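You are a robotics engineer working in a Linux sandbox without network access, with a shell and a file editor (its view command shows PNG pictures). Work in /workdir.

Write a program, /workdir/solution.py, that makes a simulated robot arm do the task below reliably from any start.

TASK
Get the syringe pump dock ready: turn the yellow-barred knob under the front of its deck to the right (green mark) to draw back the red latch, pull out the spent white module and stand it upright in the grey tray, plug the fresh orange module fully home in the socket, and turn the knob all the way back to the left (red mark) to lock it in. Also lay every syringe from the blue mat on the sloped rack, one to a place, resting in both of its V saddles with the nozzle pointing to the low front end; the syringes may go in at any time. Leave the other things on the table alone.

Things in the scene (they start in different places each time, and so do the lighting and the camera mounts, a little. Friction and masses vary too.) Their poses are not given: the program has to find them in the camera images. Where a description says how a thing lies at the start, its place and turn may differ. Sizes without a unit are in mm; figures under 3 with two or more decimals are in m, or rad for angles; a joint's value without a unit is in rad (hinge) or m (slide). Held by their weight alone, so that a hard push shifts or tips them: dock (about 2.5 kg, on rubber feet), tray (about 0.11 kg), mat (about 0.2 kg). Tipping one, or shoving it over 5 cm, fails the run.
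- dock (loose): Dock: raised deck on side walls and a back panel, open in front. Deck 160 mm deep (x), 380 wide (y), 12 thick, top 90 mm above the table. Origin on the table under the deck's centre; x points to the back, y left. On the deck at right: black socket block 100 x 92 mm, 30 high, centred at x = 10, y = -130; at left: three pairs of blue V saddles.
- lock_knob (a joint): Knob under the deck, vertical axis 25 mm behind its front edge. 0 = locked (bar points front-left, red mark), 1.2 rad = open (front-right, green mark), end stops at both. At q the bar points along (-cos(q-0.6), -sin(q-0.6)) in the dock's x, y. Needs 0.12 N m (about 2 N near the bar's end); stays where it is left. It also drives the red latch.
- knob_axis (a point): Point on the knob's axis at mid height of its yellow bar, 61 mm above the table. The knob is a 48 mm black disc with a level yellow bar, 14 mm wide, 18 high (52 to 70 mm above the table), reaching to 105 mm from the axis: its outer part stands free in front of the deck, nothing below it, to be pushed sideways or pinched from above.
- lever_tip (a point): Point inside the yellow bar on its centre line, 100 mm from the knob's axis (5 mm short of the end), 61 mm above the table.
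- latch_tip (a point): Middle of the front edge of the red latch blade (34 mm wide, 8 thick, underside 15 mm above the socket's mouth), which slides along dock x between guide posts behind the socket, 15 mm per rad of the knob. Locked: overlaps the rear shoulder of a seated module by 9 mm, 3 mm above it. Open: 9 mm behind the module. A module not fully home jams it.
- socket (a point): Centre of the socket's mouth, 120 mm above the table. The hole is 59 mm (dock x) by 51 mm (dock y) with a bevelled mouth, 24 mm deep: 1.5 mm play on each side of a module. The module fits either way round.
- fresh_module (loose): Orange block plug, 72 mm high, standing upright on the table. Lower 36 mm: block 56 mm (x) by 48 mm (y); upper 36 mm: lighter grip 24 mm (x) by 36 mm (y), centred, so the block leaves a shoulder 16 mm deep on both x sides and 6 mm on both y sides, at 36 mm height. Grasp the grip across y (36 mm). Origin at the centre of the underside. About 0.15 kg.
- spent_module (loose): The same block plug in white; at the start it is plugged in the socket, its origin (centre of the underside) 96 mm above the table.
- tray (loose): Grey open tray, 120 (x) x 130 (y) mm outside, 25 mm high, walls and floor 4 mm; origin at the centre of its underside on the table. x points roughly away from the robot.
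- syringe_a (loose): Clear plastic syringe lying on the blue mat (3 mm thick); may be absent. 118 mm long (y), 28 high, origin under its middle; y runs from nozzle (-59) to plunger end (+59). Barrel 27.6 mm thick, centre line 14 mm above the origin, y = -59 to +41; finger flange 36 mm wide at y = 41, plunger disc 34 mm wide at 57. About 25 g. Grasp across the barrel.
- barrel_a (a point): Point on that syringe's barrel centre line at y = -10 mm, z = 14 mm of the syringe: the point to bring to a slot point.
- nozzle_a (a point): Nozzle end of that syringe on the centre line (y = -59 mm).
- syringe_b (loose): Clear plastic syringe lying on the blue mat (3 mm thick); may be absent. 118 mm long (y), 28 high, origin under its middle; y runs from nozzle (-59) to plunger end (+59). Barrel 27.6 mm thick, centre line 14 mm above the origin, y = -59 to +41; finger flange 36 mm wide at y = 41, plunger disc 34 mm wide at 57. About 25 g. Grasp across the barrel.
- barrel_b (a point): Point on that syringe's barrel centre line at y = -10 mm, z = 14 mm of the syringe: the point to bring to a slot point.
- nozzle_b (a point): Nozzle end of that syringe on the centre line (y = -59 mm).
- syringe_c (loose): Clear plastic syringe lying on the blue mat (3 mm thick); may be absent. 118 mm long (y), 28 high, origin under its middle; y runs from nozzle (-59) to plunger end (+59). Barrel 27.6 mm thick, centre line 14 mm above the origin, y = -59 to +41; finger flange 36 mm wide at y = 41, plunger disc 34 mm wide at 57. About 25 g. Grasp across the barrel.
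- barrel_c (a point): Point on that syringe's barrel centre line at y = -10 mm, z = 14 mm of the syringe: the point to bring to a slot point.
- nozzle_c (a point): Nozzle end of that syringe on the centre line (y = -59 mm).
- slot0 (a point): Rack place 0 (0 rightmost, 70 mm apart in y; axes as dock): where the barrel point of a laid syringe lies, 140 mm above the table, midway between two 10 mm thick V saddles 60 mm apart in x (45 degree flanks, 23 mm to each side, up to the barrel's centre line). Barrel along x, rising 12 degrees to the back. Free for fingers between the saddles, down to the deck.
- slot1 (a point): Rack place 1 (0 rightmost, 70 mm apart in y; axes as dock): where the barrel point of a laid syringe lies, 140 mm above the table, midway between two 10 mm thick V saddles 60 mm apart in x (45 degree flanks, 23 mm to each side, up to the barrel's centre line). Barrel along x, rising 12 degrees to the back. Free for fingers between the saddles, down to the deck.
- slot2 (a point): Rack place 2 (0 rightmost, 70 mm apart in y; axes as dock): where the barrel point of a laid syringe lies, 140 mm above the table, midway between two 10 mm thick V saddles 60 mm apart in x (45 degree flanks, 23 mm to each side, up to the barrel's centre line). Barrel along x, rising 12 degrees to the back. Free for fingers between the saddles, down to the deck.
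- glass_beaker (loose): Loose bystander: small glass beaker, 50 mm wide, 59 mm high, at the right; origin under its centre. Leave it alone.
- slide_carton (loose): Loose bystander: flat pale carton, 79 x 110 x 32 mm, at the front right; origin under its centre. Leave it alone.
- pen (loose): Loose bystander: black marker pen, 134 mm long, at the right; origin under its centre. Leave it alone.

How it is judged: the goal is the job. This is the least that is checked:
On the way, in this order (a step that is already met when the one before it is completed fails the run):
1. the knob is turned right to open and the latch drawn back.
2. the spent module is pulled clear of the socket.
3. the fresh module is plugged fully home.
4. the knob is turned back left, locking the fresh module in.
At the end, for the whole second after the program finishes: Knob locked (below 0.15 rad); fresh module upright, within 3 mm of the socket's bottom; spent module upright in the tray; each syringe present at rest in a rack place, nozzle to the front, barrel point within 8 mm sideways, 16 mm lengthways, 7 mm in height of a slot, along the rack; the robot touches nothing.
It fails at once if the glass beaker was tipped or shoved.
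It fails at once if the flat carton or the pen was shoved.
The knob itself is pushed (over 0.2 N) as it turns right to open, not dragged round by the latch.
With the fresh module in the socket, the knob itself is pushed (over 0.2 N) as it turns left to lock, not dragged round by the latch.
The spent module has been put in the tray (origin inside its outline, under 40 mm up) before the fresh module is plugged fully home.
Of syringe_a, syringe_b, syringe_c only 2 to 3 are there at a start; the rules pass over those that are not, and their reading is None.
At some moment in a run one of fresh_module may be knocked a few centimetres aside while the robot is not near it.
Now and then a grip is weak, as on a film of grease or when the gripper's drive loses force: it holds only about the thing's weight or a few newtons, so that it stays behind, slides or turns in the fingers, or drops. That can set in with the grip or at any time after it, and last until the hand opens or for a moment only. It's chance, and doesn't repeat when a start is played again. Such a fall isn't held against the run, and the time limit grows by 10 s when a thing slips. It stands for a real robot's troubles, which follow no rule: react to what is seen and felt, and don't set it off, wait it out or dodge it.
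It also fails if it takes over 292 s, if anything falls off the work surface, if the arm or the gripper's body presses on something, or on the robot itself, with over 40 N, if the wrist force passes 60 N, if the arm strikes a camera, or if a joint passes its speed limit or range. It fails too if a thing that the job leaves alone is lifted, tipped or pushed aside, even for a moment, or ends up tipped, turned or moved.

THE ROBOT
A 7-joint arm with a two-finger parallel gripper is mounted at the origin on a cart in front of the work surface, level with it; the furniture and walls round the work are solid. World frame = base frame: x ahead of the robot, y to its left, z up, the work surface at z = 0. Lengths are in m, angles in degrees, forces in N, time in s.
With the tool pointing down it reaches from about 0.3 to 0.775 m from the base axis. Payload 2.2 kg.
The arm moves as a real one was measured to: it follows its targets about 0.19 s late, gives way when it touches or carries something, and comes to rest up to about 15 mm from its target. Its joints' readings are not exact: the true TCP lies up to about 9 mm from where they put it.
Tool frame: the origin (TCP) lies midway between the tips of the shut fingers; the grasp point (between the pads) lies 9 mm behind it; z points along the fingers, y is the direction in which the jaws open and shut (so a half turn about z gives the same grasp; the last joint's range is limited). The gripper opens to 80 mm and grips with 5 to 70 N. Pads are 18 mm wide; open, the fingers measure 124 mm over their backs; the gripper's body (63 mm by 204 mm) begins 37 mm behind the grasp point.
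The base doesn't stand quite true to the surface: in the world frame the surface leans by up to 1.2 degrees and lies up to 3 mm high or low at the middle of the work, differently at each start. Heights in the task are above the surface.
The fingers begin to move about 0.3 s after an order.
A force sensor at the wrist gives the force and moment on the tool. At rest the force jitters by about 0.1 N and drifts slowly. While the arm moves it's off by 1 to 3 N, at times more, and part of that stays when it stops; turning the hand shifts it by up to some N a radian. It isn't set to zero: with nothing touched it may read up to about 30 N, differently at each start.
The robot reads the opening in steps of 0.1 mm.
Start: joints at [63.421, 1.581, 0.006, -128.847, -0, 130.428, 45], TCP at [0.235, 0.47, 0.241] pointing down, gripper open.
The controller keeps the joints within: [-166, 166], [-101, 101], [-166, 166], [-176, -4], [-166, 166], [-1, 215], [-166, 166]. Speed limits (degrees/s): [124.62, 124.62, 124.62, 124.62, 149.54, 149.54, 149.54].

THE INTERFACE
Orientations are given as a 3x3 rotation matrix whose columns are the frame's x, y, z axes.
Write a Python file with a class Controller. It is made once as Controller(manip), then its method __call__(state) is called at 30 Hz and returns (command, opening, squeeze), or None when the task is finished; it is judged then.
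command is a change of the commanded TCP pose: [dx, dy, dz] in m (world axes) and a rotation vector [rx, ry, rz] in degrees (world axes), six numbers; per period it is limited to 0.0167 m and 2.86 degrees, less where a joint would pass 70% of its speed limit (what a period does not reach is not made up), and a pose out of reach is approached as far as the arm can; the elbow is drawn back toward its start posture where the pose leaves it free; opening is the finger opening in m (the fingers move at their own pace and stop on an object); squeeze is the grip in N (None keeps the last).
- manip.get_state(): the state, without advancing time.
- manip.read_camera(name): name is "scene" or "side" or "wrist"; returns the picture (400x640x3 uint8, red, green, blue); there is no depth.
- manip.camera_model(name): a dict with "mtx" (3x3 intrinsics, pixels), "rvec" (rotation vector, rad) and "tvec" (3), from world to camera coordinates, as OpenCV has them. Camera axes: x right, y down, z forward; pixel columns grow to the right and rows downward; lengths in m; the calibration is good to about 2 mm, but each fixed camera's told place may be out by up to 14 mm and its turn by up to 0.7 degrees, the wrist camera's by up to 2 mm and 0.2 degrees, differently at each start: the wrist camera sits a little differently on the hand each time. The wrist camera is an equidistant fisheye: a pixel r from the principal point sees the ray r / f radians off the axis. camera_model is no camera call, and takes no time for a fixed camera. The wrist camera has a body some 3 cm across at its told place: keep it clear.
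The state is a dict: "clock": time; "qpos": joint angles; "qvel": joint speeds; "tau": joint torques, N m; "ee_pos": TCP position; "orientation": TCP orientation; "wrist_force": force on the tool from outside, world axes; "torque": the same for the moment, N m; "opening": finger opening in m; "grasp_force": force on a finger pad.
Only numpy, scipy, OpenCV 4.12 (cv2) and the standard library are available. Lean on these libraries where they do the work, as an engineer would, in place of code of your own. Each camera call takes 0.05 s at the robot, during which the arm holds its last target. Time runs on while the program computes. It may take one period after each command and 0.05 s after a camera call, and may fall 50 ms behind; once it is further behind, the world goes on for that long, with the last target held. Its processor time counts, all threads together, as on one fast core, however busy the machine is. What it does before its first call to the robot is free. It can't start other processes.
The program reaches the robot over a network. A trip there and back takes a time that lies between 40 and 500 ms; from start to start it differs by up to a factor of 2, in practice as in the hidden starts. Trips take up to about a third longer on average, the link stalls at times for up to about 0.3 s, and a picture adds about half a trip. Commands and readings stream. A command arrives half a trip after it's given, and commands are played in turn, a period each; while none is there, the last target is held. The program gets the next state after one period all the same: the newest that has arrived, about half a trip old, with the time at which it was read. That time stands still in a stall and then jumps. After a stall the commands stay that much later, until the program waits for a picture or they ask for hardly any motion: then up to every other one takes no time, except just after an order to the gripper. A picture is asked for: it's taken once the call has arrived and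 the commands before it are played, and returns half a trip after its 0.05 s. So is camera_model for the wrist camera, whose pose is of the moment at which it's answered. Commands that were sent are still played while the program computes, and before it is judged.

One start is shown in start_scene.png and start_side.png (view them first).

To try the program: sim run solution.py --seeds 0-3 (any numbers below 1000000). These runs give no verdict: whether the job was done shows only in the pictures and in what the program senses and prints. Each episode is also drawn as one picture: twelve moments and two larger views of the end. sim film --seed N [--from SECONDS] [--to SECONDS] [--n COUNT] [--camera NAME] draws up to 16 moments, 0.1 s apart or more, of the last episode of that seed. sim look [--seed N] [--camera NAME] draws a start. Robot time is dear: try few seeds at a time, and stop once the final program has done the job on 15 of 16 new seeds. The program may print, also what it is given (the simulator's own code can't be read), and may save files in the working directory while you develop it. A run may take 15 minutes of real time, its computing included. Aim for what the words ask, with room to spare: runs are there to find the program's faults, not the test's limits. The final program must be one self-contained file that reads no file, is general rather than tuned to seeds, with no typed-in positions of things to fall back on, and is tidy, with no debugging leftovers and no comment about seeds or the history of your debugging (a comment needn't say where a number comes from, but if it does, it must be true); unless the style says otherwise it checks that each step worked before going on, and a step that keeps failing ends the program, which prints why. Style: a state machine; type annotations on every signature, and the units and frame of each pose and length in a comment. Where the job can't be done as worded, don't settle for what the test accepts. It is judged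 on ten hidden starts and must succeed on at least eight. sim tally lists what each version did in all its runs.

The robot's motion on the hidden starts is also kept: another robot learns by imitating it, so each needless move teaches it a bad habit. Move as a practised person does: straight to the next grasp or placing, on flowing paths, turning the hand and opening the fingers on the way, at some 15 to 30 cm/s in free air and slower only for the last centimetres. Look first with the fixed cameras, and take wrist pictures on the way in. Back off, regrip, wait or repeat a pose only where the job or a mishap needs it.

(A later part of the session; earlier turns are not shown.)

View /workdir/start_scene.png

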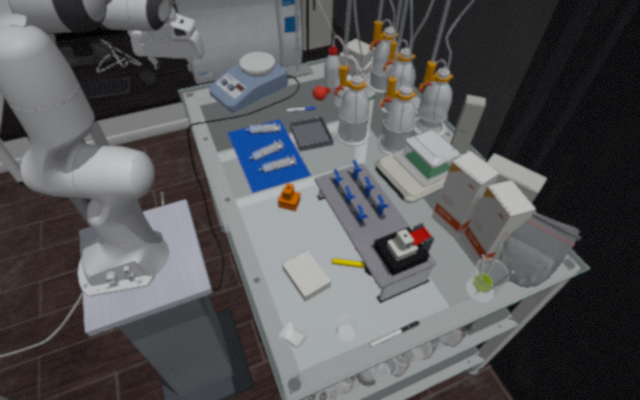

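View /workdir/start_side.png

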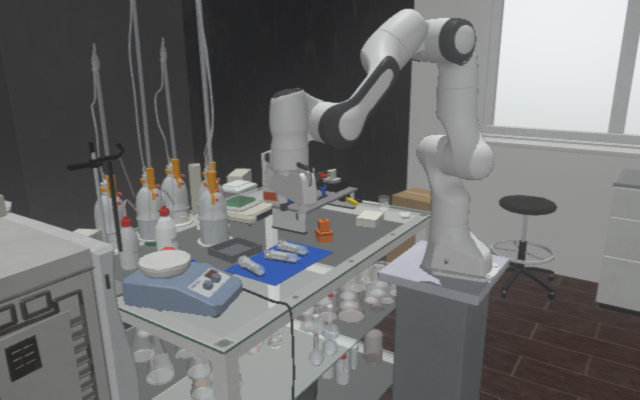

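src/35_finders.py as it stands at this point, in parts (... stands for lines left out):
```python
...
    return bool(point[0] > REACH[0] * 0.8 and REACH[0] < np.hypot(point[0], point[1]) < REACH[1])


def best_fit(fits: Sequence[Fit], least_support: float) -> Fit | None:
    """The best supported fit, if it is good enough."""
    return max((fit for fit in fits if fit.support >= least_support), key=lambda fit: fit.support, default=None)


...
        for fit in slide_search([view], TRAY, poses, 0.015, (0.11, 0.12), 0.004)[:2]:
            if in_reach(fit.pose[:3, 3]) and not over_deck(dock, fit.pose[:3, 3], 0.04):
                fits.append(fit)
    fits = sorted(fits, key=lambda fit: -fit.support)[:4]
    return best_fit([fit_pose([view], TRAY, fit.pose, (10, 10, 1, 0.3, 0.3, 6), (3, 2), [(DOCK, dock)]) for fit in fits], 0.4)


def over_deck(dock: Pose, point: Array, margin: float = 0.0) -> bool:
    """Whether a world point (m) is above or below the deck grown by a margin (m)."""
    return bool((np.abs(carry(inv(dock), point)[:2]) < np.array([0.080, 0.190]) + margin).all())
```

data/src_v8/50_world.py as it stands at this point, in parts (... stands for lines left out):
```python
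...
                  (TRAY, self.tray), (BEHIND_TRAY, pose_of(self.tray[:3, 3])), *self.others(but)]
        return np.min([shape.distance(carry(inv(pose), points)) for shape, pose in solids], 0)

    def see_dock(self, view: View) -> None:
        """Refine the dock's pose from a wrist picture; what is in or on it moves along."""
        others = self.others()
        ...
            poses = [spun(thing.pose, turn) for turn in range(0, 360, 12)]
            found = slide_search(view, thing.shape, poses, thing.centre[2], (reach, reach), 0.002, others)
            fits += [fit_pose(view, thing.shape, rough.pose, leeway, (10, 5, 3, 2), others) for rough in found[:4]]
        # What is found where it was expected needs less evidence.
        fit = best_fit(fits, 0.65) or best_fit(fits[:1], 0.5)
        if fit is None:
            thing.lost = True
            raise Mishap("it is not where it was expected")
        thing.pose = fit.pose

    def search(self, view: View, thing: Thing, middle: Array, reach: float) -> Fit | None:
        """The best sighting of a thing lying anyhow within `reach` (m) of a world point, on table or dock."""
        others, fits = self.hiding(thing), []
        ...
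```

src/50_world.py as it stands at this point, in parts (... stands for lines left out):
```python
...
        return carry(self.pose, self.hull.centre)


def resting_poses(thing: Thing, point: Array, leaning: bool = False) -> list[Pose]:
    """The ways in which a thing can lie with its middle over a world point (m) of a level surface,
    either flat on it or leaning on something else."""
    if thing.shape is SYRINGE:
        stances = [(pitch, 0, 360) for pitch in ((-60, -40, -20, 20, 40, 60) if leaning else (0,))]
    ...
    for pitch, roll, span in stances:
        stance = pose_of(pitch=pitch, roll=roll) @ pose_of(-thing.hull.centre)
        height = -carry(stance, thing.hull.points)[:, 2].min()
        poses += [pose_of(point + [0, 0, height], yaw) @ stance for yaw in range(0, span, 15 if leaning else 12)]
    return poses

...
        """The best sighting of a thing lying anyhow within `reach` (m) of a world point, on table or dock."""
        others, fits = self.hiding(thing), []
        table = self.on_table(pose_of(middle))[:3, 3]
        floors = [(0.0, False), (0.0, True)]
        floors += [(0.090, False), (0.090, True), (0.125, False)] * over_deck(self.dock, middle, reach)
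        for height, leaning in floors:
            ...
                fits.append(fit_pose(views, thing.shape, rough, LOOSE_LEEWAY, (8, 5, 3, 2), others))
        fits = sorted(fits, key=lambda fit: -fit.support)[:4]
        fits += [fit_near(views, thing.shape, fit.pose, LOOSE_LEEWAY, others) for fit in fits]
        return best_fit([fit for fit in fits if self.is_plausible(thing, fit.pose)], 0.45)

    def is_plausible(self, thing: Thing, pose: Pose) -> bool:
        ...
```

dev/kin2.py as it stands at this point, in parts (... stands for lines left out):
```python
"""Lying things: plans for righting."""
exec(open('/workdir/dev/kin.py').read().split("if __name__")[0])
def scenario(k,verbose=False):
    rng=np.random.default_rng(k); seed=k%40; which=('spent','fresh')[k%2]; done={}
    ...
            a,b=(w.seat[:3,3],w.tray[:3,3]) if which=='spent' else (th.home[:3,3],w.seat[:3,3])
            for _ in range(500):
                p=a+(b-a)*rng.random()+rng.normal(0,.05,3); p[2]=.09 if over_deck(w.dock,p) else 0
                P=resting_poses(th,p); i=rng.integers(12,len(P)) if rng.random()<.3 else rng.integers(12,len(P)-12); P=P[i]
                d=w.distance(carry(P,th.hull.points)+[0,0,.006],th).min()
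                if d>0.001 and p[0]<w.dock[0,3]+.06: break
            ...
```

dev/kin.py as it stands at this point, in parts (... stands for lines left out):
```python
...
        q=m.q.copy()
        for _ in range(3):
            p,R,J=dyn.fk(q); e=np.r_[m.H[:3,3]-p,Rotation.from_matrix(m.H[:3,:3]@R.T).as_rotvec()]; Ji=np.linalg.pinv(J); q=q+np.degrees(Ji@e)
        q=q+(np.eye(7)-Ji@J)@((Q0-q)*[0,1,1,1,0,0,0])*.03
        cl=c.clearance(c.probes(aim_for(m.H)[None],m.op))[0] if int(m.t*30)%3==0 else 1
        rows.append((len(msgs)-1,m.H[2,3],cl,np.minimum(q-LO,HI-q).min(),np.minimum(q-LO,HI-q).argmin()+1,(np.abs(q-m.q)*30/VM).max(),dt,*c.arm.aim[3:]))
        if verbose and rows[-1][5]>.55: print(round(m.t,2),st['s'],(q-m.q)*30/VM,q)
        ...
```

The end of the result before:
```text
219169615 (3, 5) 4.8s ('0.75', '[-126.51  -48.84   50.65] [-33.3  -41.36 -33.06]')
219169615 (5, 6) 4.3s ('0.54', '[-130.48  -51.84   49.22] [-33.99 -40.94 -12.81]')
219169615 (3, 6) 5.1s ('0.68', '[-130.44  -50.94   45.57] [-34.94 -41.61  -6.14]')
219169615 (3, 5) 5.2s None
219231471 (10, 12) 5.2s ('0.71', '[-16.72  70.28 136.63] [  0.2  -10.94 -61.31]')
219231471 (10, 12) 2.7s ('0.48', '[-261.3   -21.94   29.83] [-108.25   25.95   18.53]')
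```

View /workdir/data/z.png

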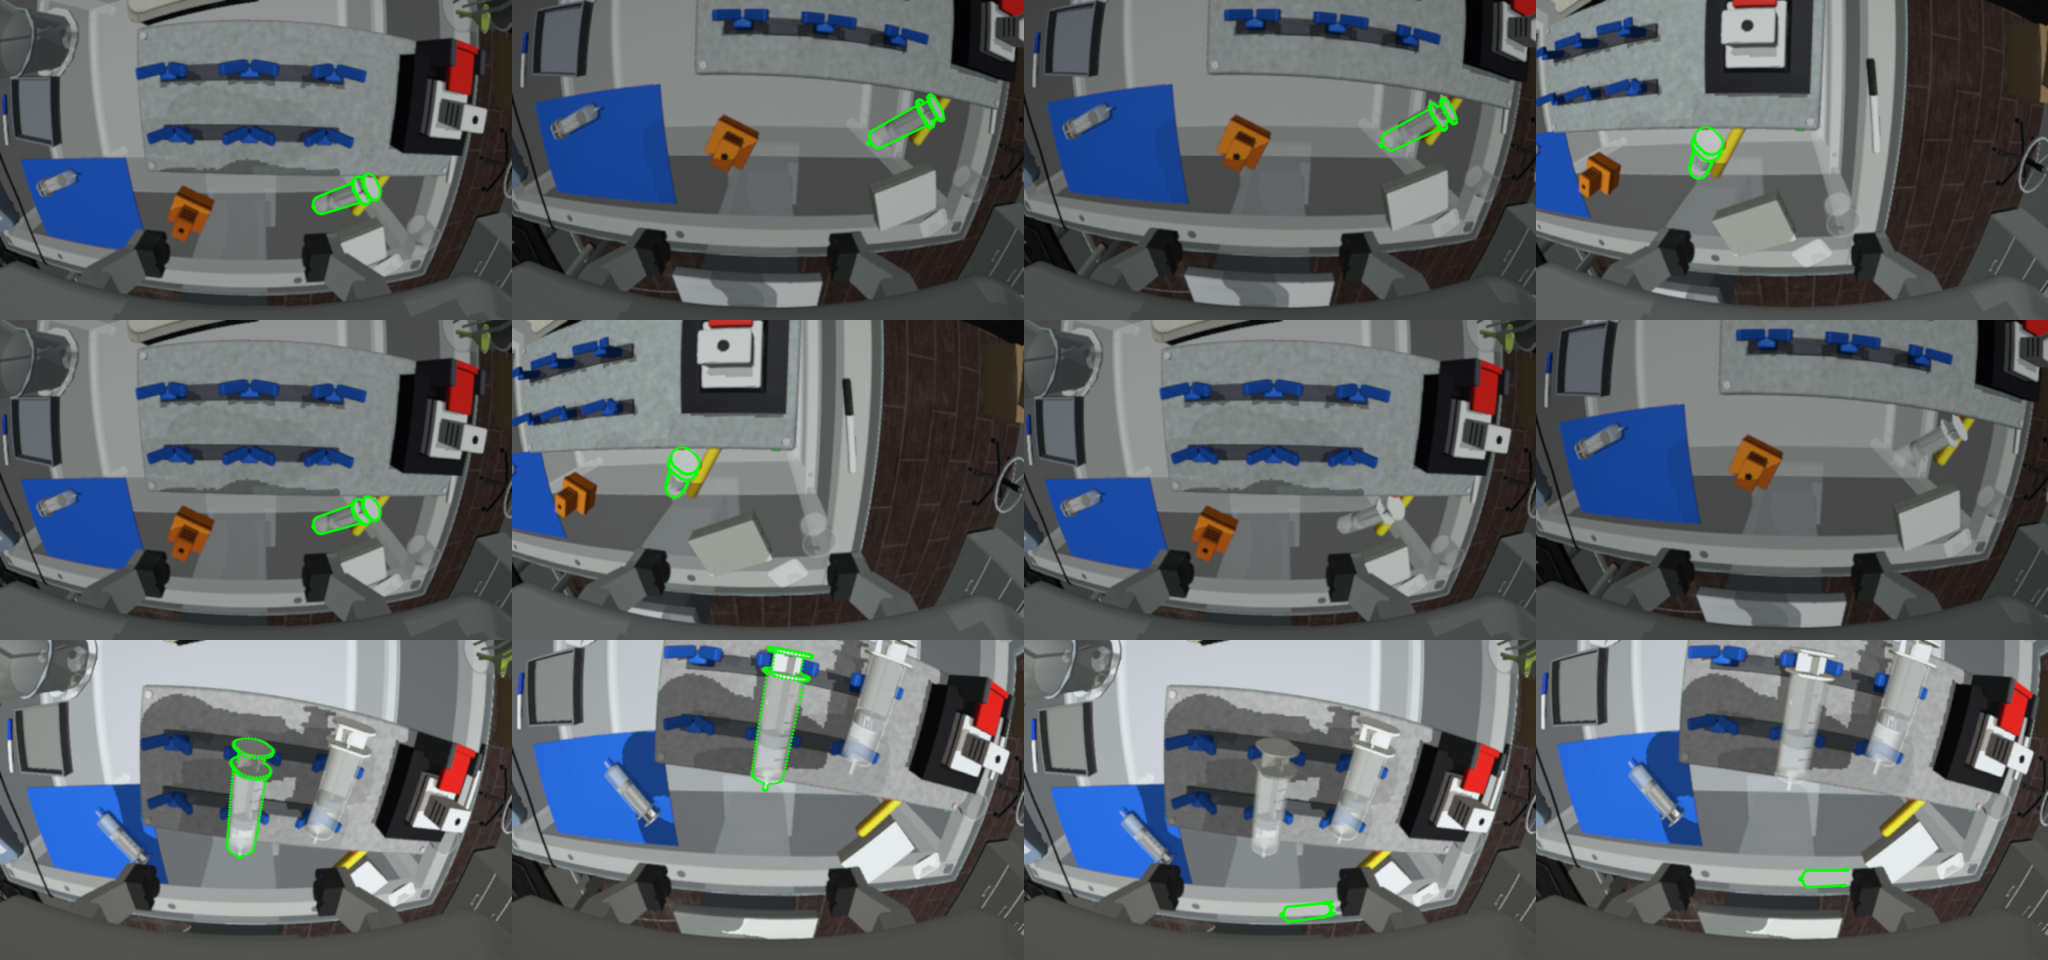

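```bash
cd /workdir && python3 - <<'E'
exec(open('dev/edit.py').read())
sub('src/35_finders.py',[
('''def over_deck(''','''def favour_first(fits: Sequence[Fit], least_support: float) -> Fit | None:
    """The best fit that is good enough; the first, which is the one expected, needs less evidence."""
    return best_fit(fits[1:], max(fits[0].support, least_support) + 0.13) or best_fit(fits[:1], least_support)


def over_deck('''),
])
sub('src/50_world.py',[
("""        # What is found where it was expected needs less evidence.
        fit = best_fit(fits, 0.65) or best_fit(fits[:1], 0.5)
""","""        fit = favour_first(fits, 0.5)
"""),
(("""        floors = [(0.0, False), (0.0, True)]""","        fits = sorted(fits, key=lambda fit: -fit.support)[:4]\n        fits += [fit_near"),
"""        floors = [(0.0, False), (0.090, False), (0.125, False), (0.0, True), (0.090, True)]
        for height, leaning in floors:
            if best_fit(fits, 0.72) or (height and not over_deck(self.dock, middle, reach)):
                continue
            poses = resting_poses(thing, table + [0, 0, height], leaning)
            found = slide_search(views, thing.shape, poses, table[2] + height + 0.03, (reach, reach), 0.0025)
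            for rough in [fit.pose for fit in found if self.is_plausible(thing, fit.pose)][:6]:
                fits.append(fit_pose(views, thing.shape, rough, LOOSE_LEEWAY, (8, 5, 3, 2), others))
"""),
("if self.is_plausible(thing, fit.pose)], 0.45)","if self.is_plausible(thing, fit.pose)], 0.5)"),
('''    def see_dock(self''','''    def lift_off(self, thing: Thing) -> Array:
        """The straight move (m, world axes) that frees a thing just gripped: up, or out from under the deck."""
        points = carry(inv(self.dock) @ thing.pose, thing.hull.points)
        beneath = points[(np.abs(points[:, :2]) < (0.005 - DECK_FRONT, 0.19)).all(1)]
        if len(beneath) == 0:
            return self.dock[:3, :3] @ (0, 0, 0.02)
        if carry(inv(self.dock), thing.centre)[2] > DECK_UNDERSIDE:
            return self.dock[:3, :3] @ (0, 0, 0.045)
        headroom = DECK_UNDERSIDE - beneath[:, 2].max()
        return self.dock[:3, :3] @ (DECK_FRONT - 0.012 - beneath[:, 0].max(), 0, np.clip(headroom / 2, 0.002, 0.02))

    def see_dock(self'''),
])
sub('src/60_task.py',[
("MAX_PLACING_TILT = 25.0  # degrees; a thing held more askew is set down and taken again\n",
 "FULL_OPENING = 0.08     # m\nMAX_PLACING_TILT = 25.0  # degrees; a thing held more askew is set down and taken again\nMAX_SLANT = 62.0        # degrees of the fingers from straight down\nREGRASP_COST = 500.0    # degrees of needless turning that are as bad as setting a thing down once more\n"),
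('''    cost: float


@dataclass(frozen=True)''','''    cost: float

    @property
    def opening(self) -> float:
        """Opening (m) with which the fingers come in."""
        return min(self.width + JAW_SPARE, FULL_OPENING)


@dataclass(frozen=True)'''),
(("def module_grasps","class Controller"),'''def module_grasps(pose: Pose) -> list[Grasp]:
    """Grasps on a module that stands or lies at a world pose (m)."""
    options = []  # TCP in the module's frame, width (m), cost (degrees)
    for yaw, pitch in product((0, 90, 180, 270), range(-165, 181, 15)):
        # Its grip is taken across the narrow side only if the hand has no room otherwise.
        narrow, regrasps = yaw % 180 > 0, (abs(pitch) > MAX_PLACING_TILT) + (abs(pitch) > MAX_SLANT)
        cost = REGRASP_COST * regrasps + 6 * min(abs(pitch), 45)
        if abs(pitch) <= 90:
            options += [(pinch((0, 0, height), yaw, pitch), 0.024 if narrow else 0.036, cost + 270 * narrow + extra)
                        for height, extra in ((0.058, 0), (0.062, 40))]
        if abs(pitch) >= 75:
            options.append((pinch((0, 0, 0.016), yaw, pitch), 0.056 if narrow else 0.048, cost + 100))
    for yaw, roll in product(range(0, 360, 15), (-90, 90)):
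        options.append((pinch((0, 0, 0.036), yaw, 0, roll), 0.072, 3 * REGRASP_COST))
    grasps = []
    for hand, width, cost in options:
        slant = 180 - lean(pose @ hand)
        if slant < MAX_SLANT and abs((pose @ hand)[2, 1]) < 0.6:
            grasps.append(Grasp(hand, width, cost + 5 * slant + slant ** 2 / 15))
    return grasps


'''),
("""        self.steps = self.run()
""","""        self.start = self.arm.aim        # where the hand hides nothing from the scene camera
        self.steps = self.run()
"""),
(("    def probes(self","    def route("),'''    def probes(self, aims: Array, opening: float, loaded: bool) -> Array:
        """For each aim, world points (m) all over the hand, its camera and, if `loaded`, what it holds."""
        underside = np.linspace((0, -0.1, -0.046), (0, 0.1, -0.046), 14)
        camera = self.arm.wrist_mount[:3, 3] + 0.017 * np.vstack([np.eye(3), -np.eye(3)])
        points = np.vstack([gripper_shape(round(opening / MM / 2) * 2).points, underside, camera])
        if loaded:
            points = np.vstack([points, carry(self.grip, self.thing.hull.points)])
        return np.array([carry(hand_at(aim), points) for aim in aims])

    def clearance(self, probes: Array, but: Thing | None) -> Array:
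        """Distance (m) of each set of probes from everything but one thing."""
        return self.world.distance(probes.reshape(-1, 3), but).reshape(len(probes), -1).min(1)

    def awkwardness(self, aim: Aim, opening: float, loaded: bool) -> float:
        """Cost (degrees) of lack of room and of strain on the joints, for an aim at the thing worked on."""
        aims = np.array([raised(aim, 0.005 * loaded), backed_off(aim, 0.03)])
        room = self.clearance(self.probes(aims, opening, loaded), self.thing) / MM
        cost = np.sum(40 * np.maximum((10.5 if loaded else 8) - room, 0) + 300 * np.maximum(-room, 0))
        if max(tilt(aim), tilt(self.arm.aim)) > 8 and room.min() > -5:
            cost += contortion(self.arm.state["qpos"], self.arm.aim, aim)
        return float(cost)

    def cheapest(self, aims: Sequence[Aim], costs: ArrayLike, surcharge: Callable[[int], float]) -> tuple[int, float]:
        """Index and cost (degrees) of the aim with the least turning, strain, own cost and surcharge.
        Surcharges are slow to work out, so only those that can matter are."""
        costs = np.add(costs, [abs(aim[3] - self.arm.aim[3]) + 60 * strain(aim) for aim in aims])
        best, best_cost = 0, np.inf
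        for index in np.argsort(costs):
            if costs[index] >= best_cost:
                break
            cost = costs[index] + surcharge(index)
            if cost < best_cost:
                best, best_cost = int(index), cost
        return best, best_cost

'''),
("""        probes = self.probes(aims, opening)
        first, last = self.clearance(probes[[0, -1]])
""","""        held = None if self.grip is None else self.thing
        probes = self.probes(aims, opening, held is not None)
        first, last = self.clearance(probes[[0, -1]], held)
"""),
("room = self.clearance(probes + (path[::3, :3] - aims[:, :3])[:, None])","room = self.clearance(probes + (path[::3, :3] - aims[:, :3])[:, None], held)"),
("for aim in timed(path):","for aim in timed(path, arm.state[\"qpos\"]):"),
(("    def choose_grasp","        if landed:\n            raise Mishap(\"the fingers landed"),'''    def choose_grasp(self, pose: Pose, grasps: Sequence[Grasp]) -> tuple[Grasp, float]:
        """The best of some grasps on the thing worked on, if it is at a world pose (m), and its cost (degrees)."""
        if not grasps:
            self.thing.lost = True
            raise Mishap("it offers no grasp")
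        aims = [aim_for(pose @ grasp.hand) for grasp in grasps]
        index, cost = self.cheapest(aims, [grasp.cost for grasp in grasps],
                                    lambda i: self.awkwardness(aims[i], grasps[i].opening, False))
        return grasps[index], cost

    def pick(self, thing: Thing, grasps: Callable[[Thing], list[Grasp]], see: Callable[[View], None],
             squeeze: float) -> Steps[State]:
        """Go over a thing, `see` it, come in, close the fingers (N) and check the width gripped."""
        arm, self.thing = self.arm, thing
        if thing.lost:
            return State.SEARCH
        grasp, _ = self.choose_grasp(thing.pose, grasps(thing))
        for _ in range(3):
            yield from self.travel(backed_off(aim_for(thing.pose @ grasp.hand), 0.065), grasp.opening)
            see((yield from self.look()))
            thing.placed = self.world.is_in_place(thing)
            if thing.placed:
                return self.next_state()
            grasp, _ = self.choose_grasp(thing.pose, grasps(thing))
            change = backed_off(aim_for(thing.pose @ grasp.hand), 0.065) - arm.aim
            if np.linalg.norm(change[:3]) < 0.03 and np.abs(change[3:]).max() < 25:
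                break
        else:
            raise Mishap("it is seen somewhere else each time")
        hand, arm.opening = thing.pose @ grasp.hand, grasp.opening
        landed = yield from arm.follow(approach(arm.aim, aim_for(hand)), Tracking.EXACT, self.pressed(8))
        if not landed:
            arm.squeeze, arm.opening = squeeze, 0.0
            landed = yield from arm.hold(0.4, Tracking.EXACT, self.pressed(8))
        if landed and arm.hand[2, 3] < hand[2, 3] + 0.008:
            # The fingertips have met what the thing lies on, and are deep enough.
            arm.squeeze, arm.aim = squeeze, raised(arm.aim, arm.hand[2, 3] + 0.002 - arm.aim[2])
        el'''),
("        el        if landed:","        elif landed:"),
("""        self.way_out = self.world.dock[:3, 2] * (0.045 if over_deck(self.world.dock, thing.centre) else 0.02)
""","""        self.way_out = self.world.lift_off(thing)
"""),
("""        leeway = np.r_[axes @ (5, 2, 5), axes @ (0.7, 6, 0.7)]
""","""        leeway = np.r_[axes @ (5, 2, 5), axes @ (0.7, 6, 0.7)]
        if shape is SYRINGE and self.thing.dropped:
            leeway[3] = LOOSE_LEEWAY[3]
"""),
("        fit = best_fit(fits, 0.45)\n        if fit is None:\n            raise Mishap(\"it cannot be made","        fit = favour_first(fits, 0.42)\n        if fit is None:\n            raise Mishap(\"it cannot be made"),
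(("    def is_askew","    def set_down"),'''    def is_askew(self) -> bool:
        """Whether the thing is held too much at a slant, or with fingers that would meet a saddle."""
        along = carry(inv(self.grip), (0, 0, -PAD_DEPTH))[0]
        return bool(lean(DOWNWARD @ self.square_grip()) > MAX_PLACING_TILT
                    or (self.thing.shape is SYRINGE and abs(along + 0.010) > 0.017))

    def best_spot(self, spots: Sequence[Pose], costs: ArrayLike) -> Pose:
        """The world pose (m) for the held thing that is handiest, given their own costs (degrees).
        A module that is left lying must be easy to stand up from there."""
        release = inv(self.square_grip())
        aims = [aim_for(spot @ release) for spot in spots]

        def surcharge(index: int) -> float:
            cost = self.awkwardness(aims[index], min(self.arm.held_width + JAW_SPARE, FULL_OPENING), True)
            if lean(spots[index]) > 45:
                onward = [grasp for grasp in module_grasps(spots[index]) if grasp.cost < 2.5 * REGRASP_COST]
                cost += max(self.choose_grasp(spots[index], onward)[1] - 2.5 * REGRASP_COST, 0) if cost < 300 else 1e4
            return cost

        return spots[self.cheapest(aims, costs, surcharge)[0]]

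'''),
("min(arm.state[\"opening\"] + spare, 0.08)","min(arm.state[\"opening\"] + spare, FULL_OPENING)"),
("self.pick(spent, module_grasps, see, 60)","self.pick(spent, lambda thing: module_grasps(thing.pose), see, 60)"),
("for grasp in module_grasps(thing)]","for grasp in module_grasps(thing.pose)]"),
(("    def syringe_grasps","        def see(view: View) -> None:\n            if over_deck(self.world.dock, syringe"),'''    def syringe_grasps(self, syringe: Thing) -> list[Grasp]:
        """Grasps across the barrel, costed with the turn on to the rack and back from it."""
        grasps, upright = [], inv(syringe.pose) @ levelled(syringe.pose)
        alongs = (-0.004, -0.014, 0.002) + (-0.022, -0.032, 0.018) * syringe.dropped  # m, syringe frame
        for yaw, pitch in product((0, 180), (0, -20, 20) if syringe.dropped else (0,)):
            straight = upright @ pinch((0, 0, 0), yaw, pitch)
            taken, laid = aim_for(syringe.pose @ straight), self.rack_aim(inv(straight))
            cost = (abs(taken[3] - laid[3]) + abs(laid[3] - heading(self.world.dock)) + 30 * strain(laid) + 0.2 * yaw
                    + 5 * abs(pitch) + 10 * max(tilt(taken) - 15, 0))
            for roll, along in product((0, -12, 12, -24, 24), alongs):
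                hand = upright @ pinch((along, 0, abs(roll) * 0.00015), yaw, pitch, roll)
                regrasp = REGRASP_COST * (abs(along + 0.010) > 0.015)
                grasps.append(Grasp(hand, 0.0276, cost + regrasp + 3 * abs(roll) + 3 * abs(along + 0.004) / MM))
        return grasps

    def pick_syringe(self) -> Steps[State]:
        """Take the handiest syringe that is not yet on the rack; a dropped one first."""
        def effort(syringe: Thing) -> float:
            self.thing = syringe
            return -1.0 if syringe.dropped else self.choose_grasp(syringe.pose, self.syringe_grasps(syringe))[1]

        syringe = min((one for one in self.world.syringes if not one.placed), key=effort)

'''),
(("    def search(self",None),'''    def look_round(self, middle: Array, reach: float) -> Steps[Fit | None]:
        """Seek the lost thing within `reach` (m) of a world point, in two wrist pictures from above."""
        arm, world = self.arm, self.world
        # Only a camera turned towards the robot sees in under the deck.
        inward = arm.aim[3] > 60 or self.mishaps[self.thing.name] > 1
        x = np.clip(middle[0] + (0 if inward else 0.02), 0.38, world.tray[0, 3] - 0.06 * (not inward))
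        views = []
        for side in np.array([1, -1]) * np.copysign(0.06, arm.aim[1] - middle[1]):
            yaw = min(180, 195 + np.degrees(np.arctan2(middle[1] + side, x))) * inward
            yield from self.travel(np.array([x, middle[1] + side, world.dock[2, 3] + 0.24, yaw, 0, 0]), FULL_OPENING)
            views.append((yield from self.look()))
        return world.search(views, self.thing, middle, reach)

    def search(self) -> Steps[State]:
        """Look for a lost thing where it fell, then wherever the scene camera shows a change."""
        thing = self.thing
        fits = [(yield from self.look_round(thing.centre, 0.12))]
        if not best_fit(fits, 0.62):
            yield from self.travel(self.start)
            yield from self.arm.settle()
            for middle in self.world.changes(self.arm.fixed_view("scene"))[:3]:
                if not best_fit(fits, 0.62):
                    fits.append((yield from self.look_round(middle, 0.07)))
        fit = best_fit(fits, 0.5)
        if fit is None:
            raise Mishap("it cannot be found")
        thing.pose, thing.lost = fit.pose, False
        return self.next_state()

    def set_straight(self) -> Steps[State]:
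        """Put a thing that is held askew down on a free spot, the right way up if it can be, to be taken again."""
        world, thing = self.world, self.thing
        mat = np.mean([syringe.home[:3, 3] for syringe in world.syringes], 0)
        sites = [world.on_table(pose_of((mat[0] + x, y, 0)))[:3, 3]
                 for x, y in product((-0.04, 0.01, 0.05), np.linspace(world.fresh.home[1, 3], mat[1], 4))]
        release = inv(self.square_grip())
        spots = [spot for site in sites for spot in resting_poses(thing, site + 0.003 * UP, step=30)
                 if lean(spot) < 135 and 180 - lean(spot @ release) < MAX_SLANT and abs((spot @ release)[2, 1]) < 0.3]
        if not spots:
            yield from self.let_go()
            thing.lost = True
            raise Mishap("it cannot be set down as it is held")
        spot = self.best_spot(spots, [500 * np.linalg.norm(spot[:3, 3] - self.arm.aim[:3]) + 3 * REGRASP_COST * (lean(spot) > 45)
                                      + 3 * tilt(aim_for(spot @ release)) for spot in spots])
        yield from self.travel(raised(aim_for(spot @ release), 0.05))
        self.see_grip((yield from self.look()))
        view = yield from self.set_down(spot)
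        self.way_out *= 1.5
        thing.dropped = True
        world.see(view, thing)
        return self.next_state()
'''),
])
sub('src/35_finders.py',[("def best_fit(fits: Sequence[Fit],","def best_fit(fits: Sequence[Fit | None],"),("for fit in fits if fit.support >= least","for fit in fits if fit and fit.support >= least")])
sub('src/50_world.py',[("def resting_poses(thing: Thing, point: Array, leaning: bool = False)","def resting_poses(thing: Thing, point: Array, leaning: bool = False, step: int = 15)"),
("either flat on it or leaning on something else.","flat on it or leaning on something else, at every `step` degrees of yaw."),("range(0, span, 15 if leaning else 12)","range(0, span, step)")])
sub('dev/kin.py',[("c.clearance(c.probes(aim_for(m.H)[None],m.op))[0]","c.clearance(c.probes(aim_for(m.H)[None],m.op,c.grip is not None),c.thing)[0]"),("[0,1,1,1,0,0,0])*.03","[0,1,1,1,1,1,0])*.022")])
sub('dev/kin2.py',[("i=rng.integers(12,len(P)) if rng.random()<.3 else rng.integers(12,len(P)-12)","i=rng.integers(12,len(P)) if rng.random()<.6 else rng.integers(12,len(P)-12)")])
E
export OMP_NUM_THREADS=1 OPENBLAS_NUM_THREADS=1; python3 dev/kin.py 3 | cut -c1-220; for i in 0 1 2 3; do python3 dev/kin2.py $(seq $((i*10)) $((i*10+9))) > data/k$i.txt 2>&1 & done; wait; cat data/k?.txt | cut -c1-330
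```

```text
  SURVEY          3.9s top 0.242 clear 0.040 lim 17(j4) v 0.28 cpu 0.65  ypr -2 0 -0
  OPEN_KNOB       3.7s top 0.170 clear 0.000 lim 34(j4) v 0.26 cpu 0.03  ypr -2 0 -0
  PICK_SPENT      3.6s top 0.209 clear 0.001 lim 41(j4) v 0.37 cpu 0.05  ypr -2 0 -0
  STOW_SPENT      7.0s top 0.229 clear -0.015 lim 34(j4) v 0.27 cpu 0.30  ypr 171 0 -0
  PICK_FRESH      5.9s top 0.118 clear 0.009 lim 25(j4) v 0.37 cpu 0.10  ypr -8 0 -0
  PLUG_FRESH      6.4s top 0.244 clear -0.015 lim 25(j4) v 0.50 cpu 0.03  ypr 88 0 0
  LOCK_KNOB       4.7s top 0.200 clear -0.001 lim 36(j4) v 0.35 cpu 0.04  ypr -14 0 -0
  PICK_SYRINGE    4.6s top 0.124 clear -0.000 lim 16(j4) v 0.47 cpu 0.08  ypr -65 0 0
  LAY_SYRINGE     4.6s top 0.183 clear -0.006 lim 28(j7) v 0.51 cpu 0.01  ypr -2 -12 -0
  PICK_SYRINGE    4.9s top 0.183 clear 0.004 lim 38(j4) v 0.22 cpu 0.04  ypr 92 -0 0
  LAY_SYRINGE     4.8s top 0.182 clear -0.006 lim 31(j7) v 0.52 cpu 0.02  ypr 178 12 0
  INSPECT         1.6s top 0.223 clear 0.004 lim 31(j7) v 0.19 cpu 0.01  ypr 178 12 0
3 56 DONE top 229 117 244 199 123 182 182 182 223 | clr 0 0 -14 8 -14 0 0 -5 3 -5 3 | lim 16 v 0.52 | tilt [] tray yaw 171 plug yaw 88 cpu 0.30
0 spent [ 21. 255.  23.] lean 90 dir 15 FAILED | PICK_S(6s c-3 l33 v0.3 y195 p0 r0) SET_ST(0s c1000 l99 v0.0 y0 p0 r0) spent (0s c1000 l99 v0.0 y0 p0 r0) RECOVE(1s c-5 l32 v0.1 y195 p0 r0) SET_ST(0s c1000 l99 v0.0 y0 p0 r0) spent (0s c1000 l99 v0.0 y0 p0 r0) RECOVE(1s c-4 l31 v0.1 y195 p0 r0) SET_ST(0s c1000 l99 v0.0 y0 p0 r0) s
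1 fresh [-103.   88.   27.] lean 90 dir 120 DONE | PICK_F(5s c-6 l25 v0.4 y120 p0 r0) SET_ST(6s c-6 l20 v0.4 y120 p0 r0) PICK_F(4s c9 l20 v0.6 y120 p30 r-0) SET_ST(6s c2 l12 v0.5 y60 p-60 r0) PICK_F(5s c15 l11 v0.5 y60 p-0 r0) cpu 0.3
2 spent [ 29. 251.  34.] lean 180 dir 60 FAILED | PICK_S(5s c0 l50 v0.2 y60 p-0 r0) SET_ST(1s c3 l65 v0.0 y60 p-0 r0) spent (0s c1000 l99 v0.0 y0 p0 r0) RECOVE(0s c1000 l99 v0.0 y0 p0 r0) SEARCH(8s c3 l35 v0.5 y63 p-0 r0) spent (0s c1000 l99 v0.0 y0 p0 r0) RECOVE(0s c1000 l99 v0.0 y0 p0 r0) SEARCH(9s c12 l32 v0.5 y63 p-0 r0) spe
3 fresh [-241.  103.   28.] lean 90 dir -75 DONE | PICK_F(5s c10 l22 v0.4 y105 p-30 r0) SET_ST(7s c-5 l4 v0.5 y-120 p60 r0) PICK_F(4s c-5 l2 v0.5 y-120 p0 r-0) cpu 1.9
4 spent [ 61. 246.  27.] lean 90 dir -90 FAILED | PICK_S(5s c0 l42 v0.2 y90 p-15 r0) SET_ST(0s c3 l61 v0.0 y90 p-15 r0) spent (0s c1000 l99 v0.0 y0 p0 r0) RECOVE(1s c3 l59 v0.1 y90 p-15 r-0) PICK_S(3s c3 l59 v0.1 y90 p-15 r0) SET_ST(0s c1000 l61 v0.0 y90 p-15 r0) spent (0s c1000 l99 v0.0 y0 p0 r0) RECOVE(1s c3 l59 v0.1 y90 p-15 
5 fresh [-102.   21.   28.] lean 90 dir -90 FAILED | PICK_F(6s c-4 l11 v0.4 y180 p0 r0) SET_ST(0s c1000 l13 v0.0 y180 p0 r0) fresh (0s c1000 l99 v0.0 y0 p0 r0) RECOVE(1s c-2 l13 v0.1 y180 p0 r0) PICK_F(4s c-4 l14 v0.2 y180 p0 r0) SET_ST(0s c1000 l15 v0.0 y180 p0 r0) fresh (0s c1000 l99 v0.0 y0 p0 r0) RECOVE(1s c-2 l15 v0.1 y180 
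6 spent [ 16. 251.  36.] lean 180 dir 30 FAILED | PICK_S(5s c0 l49 v0.2 y30 p-0 r0) SET_ST(1s c1 l65 v0.0 y30 p-0 r0) spent (0s c1000 l99 v0.0 y0 p0 r0) RECOVE(0s c1000 l99 v0.0 y0 p0 r0) SEARCH(6s c0 l40 v0.3 y63 p-0 r0) spent (0s c1000 l99 v0.0 y0 p0 r0) RECOVE(0s c1000 l99 v0.0 y0 p0 r0) SEARCH(9s c12 l29 v0.5 y63 p-0 r0) spe
7 fresh [-84. -39.  24.] lean 90 dir -0 FAILED | PICK_F(12s c5 l-108 v0.6 y0 p-30 r-0) SET_ST(0s c1000 l99 v0.0 y0 p0 r0) fresh (0s c1000 l99 v0.0 y0 p0 r0) RECOVE(1s c4 l36 v0.1 y0 p-30 r-0) SET_ST(0s c1000 l99 v0.0 y0 p0 r0) fresh (0s c1000 l99 v0.0 y0 p0 r0) RECOVE(1s c-1 l35 v0.1 y0 p-30 r-0) SET_ST(0s c1000 l99 v0.0 y0 p0 r
8 spent [ 15. 288.  24.] lean 90 dir 45 FAILED | PICK_S(7s c0 l-5 v0.5 y-45 p-30 r0) SET_ST(5s c4 l-40 v0.5 y-90 p-30 r0) PICK_S(6s c16 l-39 v0.5 y0 p0 r-0) SET_ST(0s c1000 l99 v0.0 y0 p0 r0) spent (0s c1000 l99 v0.0 y0 p0 r0) RECOVE(1s c5 l7 v0.2 y0 p0 r-0) SET_ST(0s c1000 l99 v0.0 y0 p0 r0) spent (0s c1000 l99 v0.0 y0 p0 r0) R
9 fresh [-62. -75. 114.] lean 90 dir 45 FAILED | PICK_F(7s c2 l42 v0.4 y135 p0 r0) SET_ST(0s c1000 l99 v0.0 y0 p0 r0) fresh (0s c1000 l99 v0.0 y0 p0 r0) RECOVE(1s c0 l52 v0.1 y135 p0 r0) SET_ST(0s c1000 l99 v0.0 y0 p0 r0) fresh (0s c1000 l99 v0.0 y0 p0 r0) RECOVE(1s c4 l53 v0.1 y135 p0 r0) SET_ST(0s c1000 l99 v0.0 y0 p0 r0) fres
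10 spent [ 85. 302.  25.] lean 90 dir 90 FAILED | PICK_S(7s c0 l25 v0.5 y-0 p-30 r0) SET_ST(0s c2 l25 v0.0 y-0 p-30 r0) spent (0s c1000 l99 v0.0 y0 p0 r0) RECOVE(1s c7 l25 v0.1 y-0 p-30 r0) PICK_S(4s c7 l25 v0.2 y-0 p-30 r0) SET_ST(0s c2 l25 v0.0 y-0 p-30 r0) spent (0s c1000 l99 v0.0 y0 p0 r0) RECOVE(1s c7 l25 v0.1 y-0 p-30 r0) 
11 fresh [-129.  129.   37.] lean 180 dir 15 FAILED | PICK_F(6s c8 l20 v0.3 y15 p-15 r-0) SET_ST(1s c8 l26 v0.1 y15 p-15 r-0) fresh (0s c1000 l99 v0.0 y0 p0 r0) RECOVE(0s c1000 l99 v0.0 y0 p0 r0) SEARCH(7s c8 l20 v0.5 y63 p-0 r0) fresh (0s c1000 l99 v0.0 y0 p0 r0) RECOVE(0s c1000 l99 v0.0 y0 p0 r0) SEARCH(9s c40 l22 v0.5 y63 p-0
12 spent [-68. 220.  27.] lean 90 dir -165 FAILED | PICK_S(7s c0 l-12 v0.5 y-75 p-15 r-0) SET_ST(0s c1000 l11 v0.0 y-75 p-15 r-0) spent (0s c1000 l99 v0.0 y0 p0 r0) RECOVE(1s c4 l11 v0.1 y-75 p-15 r-0) PICK_S(4s c4 l13 v0.1 y-75 p-15 r-0) SET_ST(0s c1000 l14 v0.0 y-75 p-15 r-0) spent (0s c1000 l99 v0.0 y0 p0 r0) RECOVE(1s c3 l14
13 fresh [-171.  -70.   24.] lean 90 dir -105 FAILED | PICK_F(7s c10 l19 v0.4 y165 p0 r0) SET_ST(0s c1000 l99 v0.0 y0 p0 r0) fresh (0s c1000 l99 v0.0 y0 p0 r0) RECOVE(1s c5 l21 v0.1 y165 p0 r0) SET_ST(0s c1000 l99 v0.0 y0 p0 r0) fresh (0s c1000 l99 v0.0 y0 p0 r0) RECOVE(1s c16 l22 v0.1 y165 p0 r0) SET_ST(0s c1000 l99 v0.0 y0 p0 
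14 spent [-26. 241.  28.] lean 90 dir 120 DONE | PICK_S(9s c0 l-8 v0.5 y120 p30 r0) SET_ST(6s c4 l25 v0.5 y90 p-60 r-0) PICK_S(4s c17 l13 v0.5 y90 p-0 r0) cpu 0.3
15 fresh [-119.  181.   27.] lean 90 dir -90 FAILED | PICK_F(6s c10 l24 v0.4 y180 p15 r0) SET_ST(0s c4 l27 v0.0 y180 p15 r0) fresh (0s c1000 l99 v0.0 y0 p0 r0) RECOVE(1s c17 l26 v0.2 y180 p15 r0) PICK_F(4s c17 l24 v0.2 y180 p15 r0) SET_ST(0s c4 l27 v0.0 y180 p15 r0) fresh (0s c1000 l99 v0.0 y0 p0 r0) RECOVE(1s c17 l26 v0.2 y180 
16 spent [ 33. 251.  29.] lean 90 dir -30 FAILED | PICK_S(8s c0 l-8 v0.5 y-120 p-0 r0) SET_ST(0s c4 l-8 v0.0 y-120 p-0 r0) spent (0s c1000 l99 v0.0 y0 p0 r0) RECOVE(1s c4 l-8 v0.1 y-120 p0 r0) PICK_S(4s c4 l-8 v0.1 y-120 p-0 r0) SET_ST(0s c4 l-8 v0.0 y-120 p-0 r0) spent (0s c1000 l99 v0.0 y0 p0 r0) RECOVE(1s c4 l-8 v0.1 y-120 p0
17 fresh [-142.  -16.   28.] lean 90 dir -15 FAILED | PICK_F(4s c10 l21 v0.4 y165 p0 r0) SET_ST(0s c5 l22 v0.0 y165 p0 r0) fresh (0s c1000 l99 v0.0 y0 p0 r0) RECOVE(1s c13 l22 v0.1 y165 p-0 r0) PICK_F(3s c13 l24 v0.2 y165 p0 r0) SET_ST(0s c5 l24 v0.0 y165 p0 r0) fresh (0s c1000 l99 v0.0 y0 p0 r0) RECOVE(1s c13 l24 v0.1 y165 p0 r
18 spent [ 51. 281.  26.] lean 90 dir 90 FAILED | PICK_S(5s c0 l49 v0.2 y90 p-15 r-0) SET_ST(0s c1000 l99 v0.0 y0 p0 r0) spent (0s c1000 l99 v0.0 y0 p0 r0) RECOVE(1s c6 l60 v0.1 y90 p-15 r0) SET_ST(0s c1000 l99 v0.0 y0 p0 r0) spent (0s c1000 l99 v0.0 y0 p0 r0) RECOVE(1s c6 l62 v0.1 y90 p-15 r0) SET_ST(0s c1000 l99 v0.0 y0 p0 r0)
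19 fresh [-70.  25. 127.] lean 180 dir -45 FAILED | PICK_F(4s c2 l46 v0.3 y135 p0 r0) SET_ST(1s c2 l46 v0.0 y135 p0 r0) fresh (0s c1000 l99 v0.0 y0 p0 r0) RECOVE(0s c1000 l99 v0.0 y0 p0 r0) SEARCH(7s c2 l19 v0.5 y63 p-0 r0) fresh (0s c1000 l99 v0.0 y0 p0 r0) RECOVE(0s c1000 l99 v0.0 y0 p0 r0) SEARCH(9s c40 l18 v0.5 y63 p-0 r0) f
20 spent [ 17. 254.  23.] lean 90 dir 15 FAILED | PICK_S(6s c-6 l-3 v0.5 y15 p-45 r-0) SET_ST(0s c1000 l99 v0.0 y0 p0 r0) spent (0s c1000 l99 v0.0 y0 p0 r0) RECOVE(1s c-6 l4 v0.1 y15 p-45 r-0) SET_ST(0s c1000 l99 v0.0 y0 p0 r0) spent (0s c1000 l99 v0.0 y0 p0 r0) RECOVE(1s c-5 l7 v0.1 y15 p-45 r-0) SET_ST(0s c1000 l99 v0.0 y0 p0 
21 fresh [-128.   25.   37.] lean 180 dir 60 FAILED | PICK_F(4s c5 l37 v0.3 y150 p0 r-0) SET_ST(1s c4 l38 v0.0 y150 p0 r-0) fresh (0s c1000 l99 v0.0 y0 p0 r0) RECOVE(0s c1000 l99 v0.0 y0 p0 r0) SEARCH(7s c4 l16 v0.5 y63 p-0 r0) fresh (0s c1000 l99 v0.0 y0 p0 r0) RECOVE(0s c1000 l99 v0.0 y0 p0 r0) SEARCH(9s c40 l16 v0.5 y63 p-0 r
22 spent [ 38. 315.  35.] lean 180 dir -15 FAILED | PICK_S(5s c0 l28 v0.5 y-15 p-30 r0) SET_ST(1s c2 l31 v0.1 y-15 p-30 r0) spent (0s c1000 l99 v0.0 y0 p0 r0) RECOVE(0s c1000 l99 v0.0 y0 p0 r0) SEARCH(6s c2 l31 v0.5 y63 p-0 r0) spent (0s c1000 l99 v0.0 y0 p0 r0) RECOVE(0s c1000 l99 v0.0 y0 p0 r0) SEARCH(8s c12 l37 v0.5 y63 p-0 r
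23 fresh [-128.   84.   27.] lean 90 dir 120 FAILED | PICK_F(9s c10 l28 v0.5 y30 p0 r0) fresh (0s c1000 l99 v0.0 y0 p0 r0) RECOVE(1s c13 l35 v0.1 y30 p0 r0) PICK_F(6s c13 l28 v0.5 y30 p0 r0) fresh (0s c1000 l99 v0.0 y0 p0 r0) RECOVE(1s c13 l35 v0.1 y30 p0 r-0) PICK_F(6s c13 l28 v0.5 y30 p0 r0) fresh (0s c1000 l99 v0.0 y0 p0 r0) 
24 spent [-100.  343.   23.] lean 90 dir 60 FAILED | PICK_S(5s c0 l34 v0.2 y60 p-0 r-0) SET_ST(0s c1000 l99 v0.0 y0 p0 r0) spent (0s c1000 l99 v0.0 y0 p0 r0) RECOVE(1s c4 l46 v0.1 y60 p-0 r-0) SET_ST(0s c1000 l99 v0.0 y0 p0 r0) spent (0s c1000 l99 v0.0 y0 p0 r0) RECOVE(1s c16 l45 v0.1 y60 p-0 r-0) SET_ST(0s c1000 l99 v0.0 y0 p0 
25 fresh [-113.   47.   25.] lean 90 dir 75 FAILED | PICK_F(6s c-5 l28 v0.4 y165 p0 r0) SET_ST(0s c1000 l99 v0.0 y0 p0 r0) fresh (0s c1000 l99 v0.0 y0 p0 r0) RECOVE(1s c-4 l30 v0.1 y165 p0 r0) SET_ST(0s c1000 l99 v0.0 y0 p0 r0) fresh (0s c1000 l99 v0.0 y0 p0 r0) RECOVE(1s c-5 l30 v0.1 y165 p0 r-0) SET_ST(0s c1000 l99 v0.0 y0 p0 
26 spent [-125.  213.   26.] lean 90 dir -15 DONE | PICK_S(6s c-3 l31 v0.3 y165 p0 r0) SET_ST(4s c-2 l22 v0.4 y120 p0 r0) PICK_S(3s c2 l22 v0.5 y120 p-30 r-0) SET_ST(7s c-4 l19 v0.5 y-90 p60 r0) PICK_S(4s c-4 l15 v0.5 y-90 p0 r-0) cpu 0.6
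27 fresh [-206.  144.   23.] lean 90 dir -45 FAILED | PICK_F(5s c10 l8 v0.5 y135 p0 r0) SET_ST(0s c1000 l99 v0.0 y0 p0 r0) fresh (0s c1000 l99 v0.0 y0 p0 r0) RECOVE(1s c4 l10 v0.2 y135 p0 r0) SET_ST(0s c1000 l99 v0.0 y0 p0 r0) fresh (0s c1000 l99 v0.0 y0 p0 r0) RECOVE(1s c22 l9 v0.2 y135 p0 r0) SET_ST(0s c1000 l99 v0.0 y0 p0 r0)
28 spent [-38. 317.  35.] lean 180 dir -60 DONE | PICK_S(5s c0 l24 v0.3 y30 p-30 r-0) SET_ST(6s c-17 l24 v0.5 y-90 p60 r0) PICK_S(9s c-8 l-28 v0.5 y90 p30 r-0) SET_ST(6s c4 l13 v0.5 y90 p-60 r-0) PICK_S(4s c19 l14 v0.5 y90 p-0 r0) cpu 2.2
29 fresh [-164.  153.   36.] lean 180 dir 15 FAILED | PICK_F(5s c10 l23 v0.4 y15 p0 r0) SET_ST(1s c29 l25 v0.0 y15 p0 r0) fresh (0s c1000 l99 v0.0 y0 p0 r0) RECOVE(0s c1000 l99 v0.0 y0 p0 r0) SEARCH(6s c29 l24 v0.3 y63 p-0 r0) fresh (0s c1000 l99 v0.0 y0 p0 r0) RECOVE(0s c1000 l99 v0.0 y0 p0 r0) SEARCH(8s c40 l20 v0.5 y63 p-0 r0
30 spent [  9. 252.  22.] lean 90 dir 90 FAILED | PICK_S(8s c-4 l38 v0.3 y180 p0 r0) SET_ST(0s c1000 l99 v0.0 y0 p0 r0) spent (0s c1000 l99 v0.0 y0 p0 r0) RECOVE(0s c-3 l46 v0.0 y180 p0 r0) spent (0s c1000 l99 v0.0 y0 p0 r0) RECOVE(1s c-3 l45 v0.1 y180 p0 r0) PICK_S(4s c-3 l44 v0.1 y180 p0 r0) SET_ST(0s c1000 l99 v0.0 y0 p0 r0) 
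31 fresh [-98.  32.  28.] lean 90 dir -105 FAILED | PICK_F(6s c-5 l19 v0.3 y165 p15 r0) SET_ST(0s c-4 l24 v0.0 y165 p15 r0) fresh (0s c1000 l99 v0.0 y0 p0 r0) RECOVE(1s c-5 l24 v0.2 y165 p15 r0) PICK_F(4s c-5 l25 v0.2 y165 p15 r0) SET_ST(0s c1000 l26 v0.0 y165 p15 r0) fresh (0s c1000 l99 v0.0 y0 p0 r0) RECOVE(1s c-5 l26 v0.2 y16
32 spent [ 25. 429.  27.] lean 90 dir -90 FAILED | PICK_S(7s c-1 l21 v0.4 y0 p-15 r-0) SET_ST(0s c1000 l48 v0.1 y0 p-15 r-0) spent (0s c1000 l99 v0.0 y0 p0 r0) RECOVE(1s c2 l48 v0.1 y0 p-15 r-0) PICK_S(4s c-1 l48 v0.1 y0 p-15 r-0) SET_ST(0s c1 l48 v0.1 y0 p-15 r-0) spent (0s c1000 l99 v0.0 y0 p0 r0) RECOVE(1s c5 l48 v0.1 y0 p-15
33 fresh [-96.  31.  27.] lean 90 dir -135 DONE | PICK_F(5s c-5 l38 v0.3 y45 p0 r0) SET_ST(0s c4 l39 v3.4 y45 p0 r0) fresh (0s c1000 l99 v0.0 y0 p0 r0) RECOVE(1s c4 l39 v0.4 y45 p0 r0) SET_ST(4s c3 l21 v0.4 y60 p0 r0) PICK_F(4s c18 l20 v0.6 y60 p-30 r-0) SET_ST(7s c3 l17 v0.5 y-60 p60 r-0) PICK_F(4s c6 l15 v0.5 y-60 p0 r-0) cpu 
34 spent [ 16. 268.  25.] lean 90 dir -15 FAILED | PICK_S(6s c-5 l20 v0.3 y165 p0 r0) SET_ST(0s c1000 l99 v0.0 y0 p0 r0) spent (0s c1000 l99 v0.0 y0 p0 r0) RECOVE(1s c-5 l61 v0.1 y165 p0 r0) SET_ST(0s c1000 l99 v0.0 y0 p0 r0) spent (0s c1000 l99 v0.0 y0 p0 r0) RECOVE(1s c-4 l61 v0.1 y165 p0 r0) SET_ST(0s c1000 l99 v0.0 y0 p0 r0)
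35 fresh [-137.   90.   23.] lean 90 dir 75 FAILED | PICK_F(6s c1 l21 v0.5 y165 p15 r0) SET_ST(0s c1000 l99 v0.0 y0 p0 r0) fresh (0s c1000 l99 v0.0 y0 p0 r0) RECOVE(1s c1 l25 v0.1 y165 p15 r0) SET_ST(0s c1000 l99 v0.0 y0 p0 r0) fresh (0s c1000 l99 v0.0 y0 p0 r0) RECOVE(1s c3 l25 v0.1 y165 p15 r0) SET_ST(0s c1000 l99 v0.0 y0 p0 r
36 spent [ -6. 343.  22.] lean 90 dir -60 FAILED | PICK_S(5s c-1 l31 v0.4 y-60 p0 r-0) SET_ST(0s c1000 l99 v0.0 y0 p0 r0) spent (0s c1000 l99 v0.0 y0 p0 r0) RECOVE(1s c-1 l41 v0.1 y-60 p0 r-0) SET_ST(0s c1000 l99 v0.0 y0 p0 r0) spent (0s c1000 l99 v0.0 y0 p0 r0) RECOVE(1s c1 l41 v0.1 y-60 p0 r-0) SET_ST(0s c1000 l99 v0.0 y0 p0 r
37 fresh [ -64. -119.  126.] lean 180 dir -90 FAILED | PICK_F(6s c10 l27 v0.3 y0 p0 r-0) SET_ST(1s c17 l60 v0.0 y0 p0 r-0) fresh (0s c1000 l99 v0.0 y0 p0 r0) RECOVE(0s c1000 l99 v0.0 y0 p0 r0) SEARCH(7s c17 l23 v0.3 y63 p-0 r0) fresh (0s c1000 l99 v0.0 y0 p0 r0) RECOVE(0s c1000 l99 v0.0 y0 p0 r0) SEARCH(10s c40 l10 v0.5 y63 p-0 
38 spent [  9. 267.  35.] lean 180 dir -0 FAILED | PICK_S(5s c0 l50 v0.2 y90 p0 r-0) SET_ST(1s c40 l58 v0.0 y90 p0 r-0) spent (0s c1000 l99 v0.0 y0 p0 r0) RECOVE(0s c1000 l99 v0.0 y0 p0 r0) SEARCH(7s c28 l30 v0.5 y63 p-0 r0) spent (0s c1000 l99 v0.0 y0 p0 r0) RECOVE(0s c1000 l99 v0.0 y0 p0 r0) SEARCH(9s c40 l27 v0.5 y63 p-0 r0) 
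39 fresh [-109.   60.   28.] lean 90 dir 150 DONE | PICK_F(4s c5 l9 v0.5 y150 p30 r0) SET_ST(0s c1000 l22 v4.2 y150 p30 r0) fresh (0s c1000 l99 v0.0 y0 p0 r0) RECOVE(1s c5 l22 v1.3 y150 p30 r0) SET_ST(5s c5 l22 v0.5 y120 p-60 r0) PICK_F(4s c7 l21 v0.5 y120 p-0 r0) cpu 0.1
```

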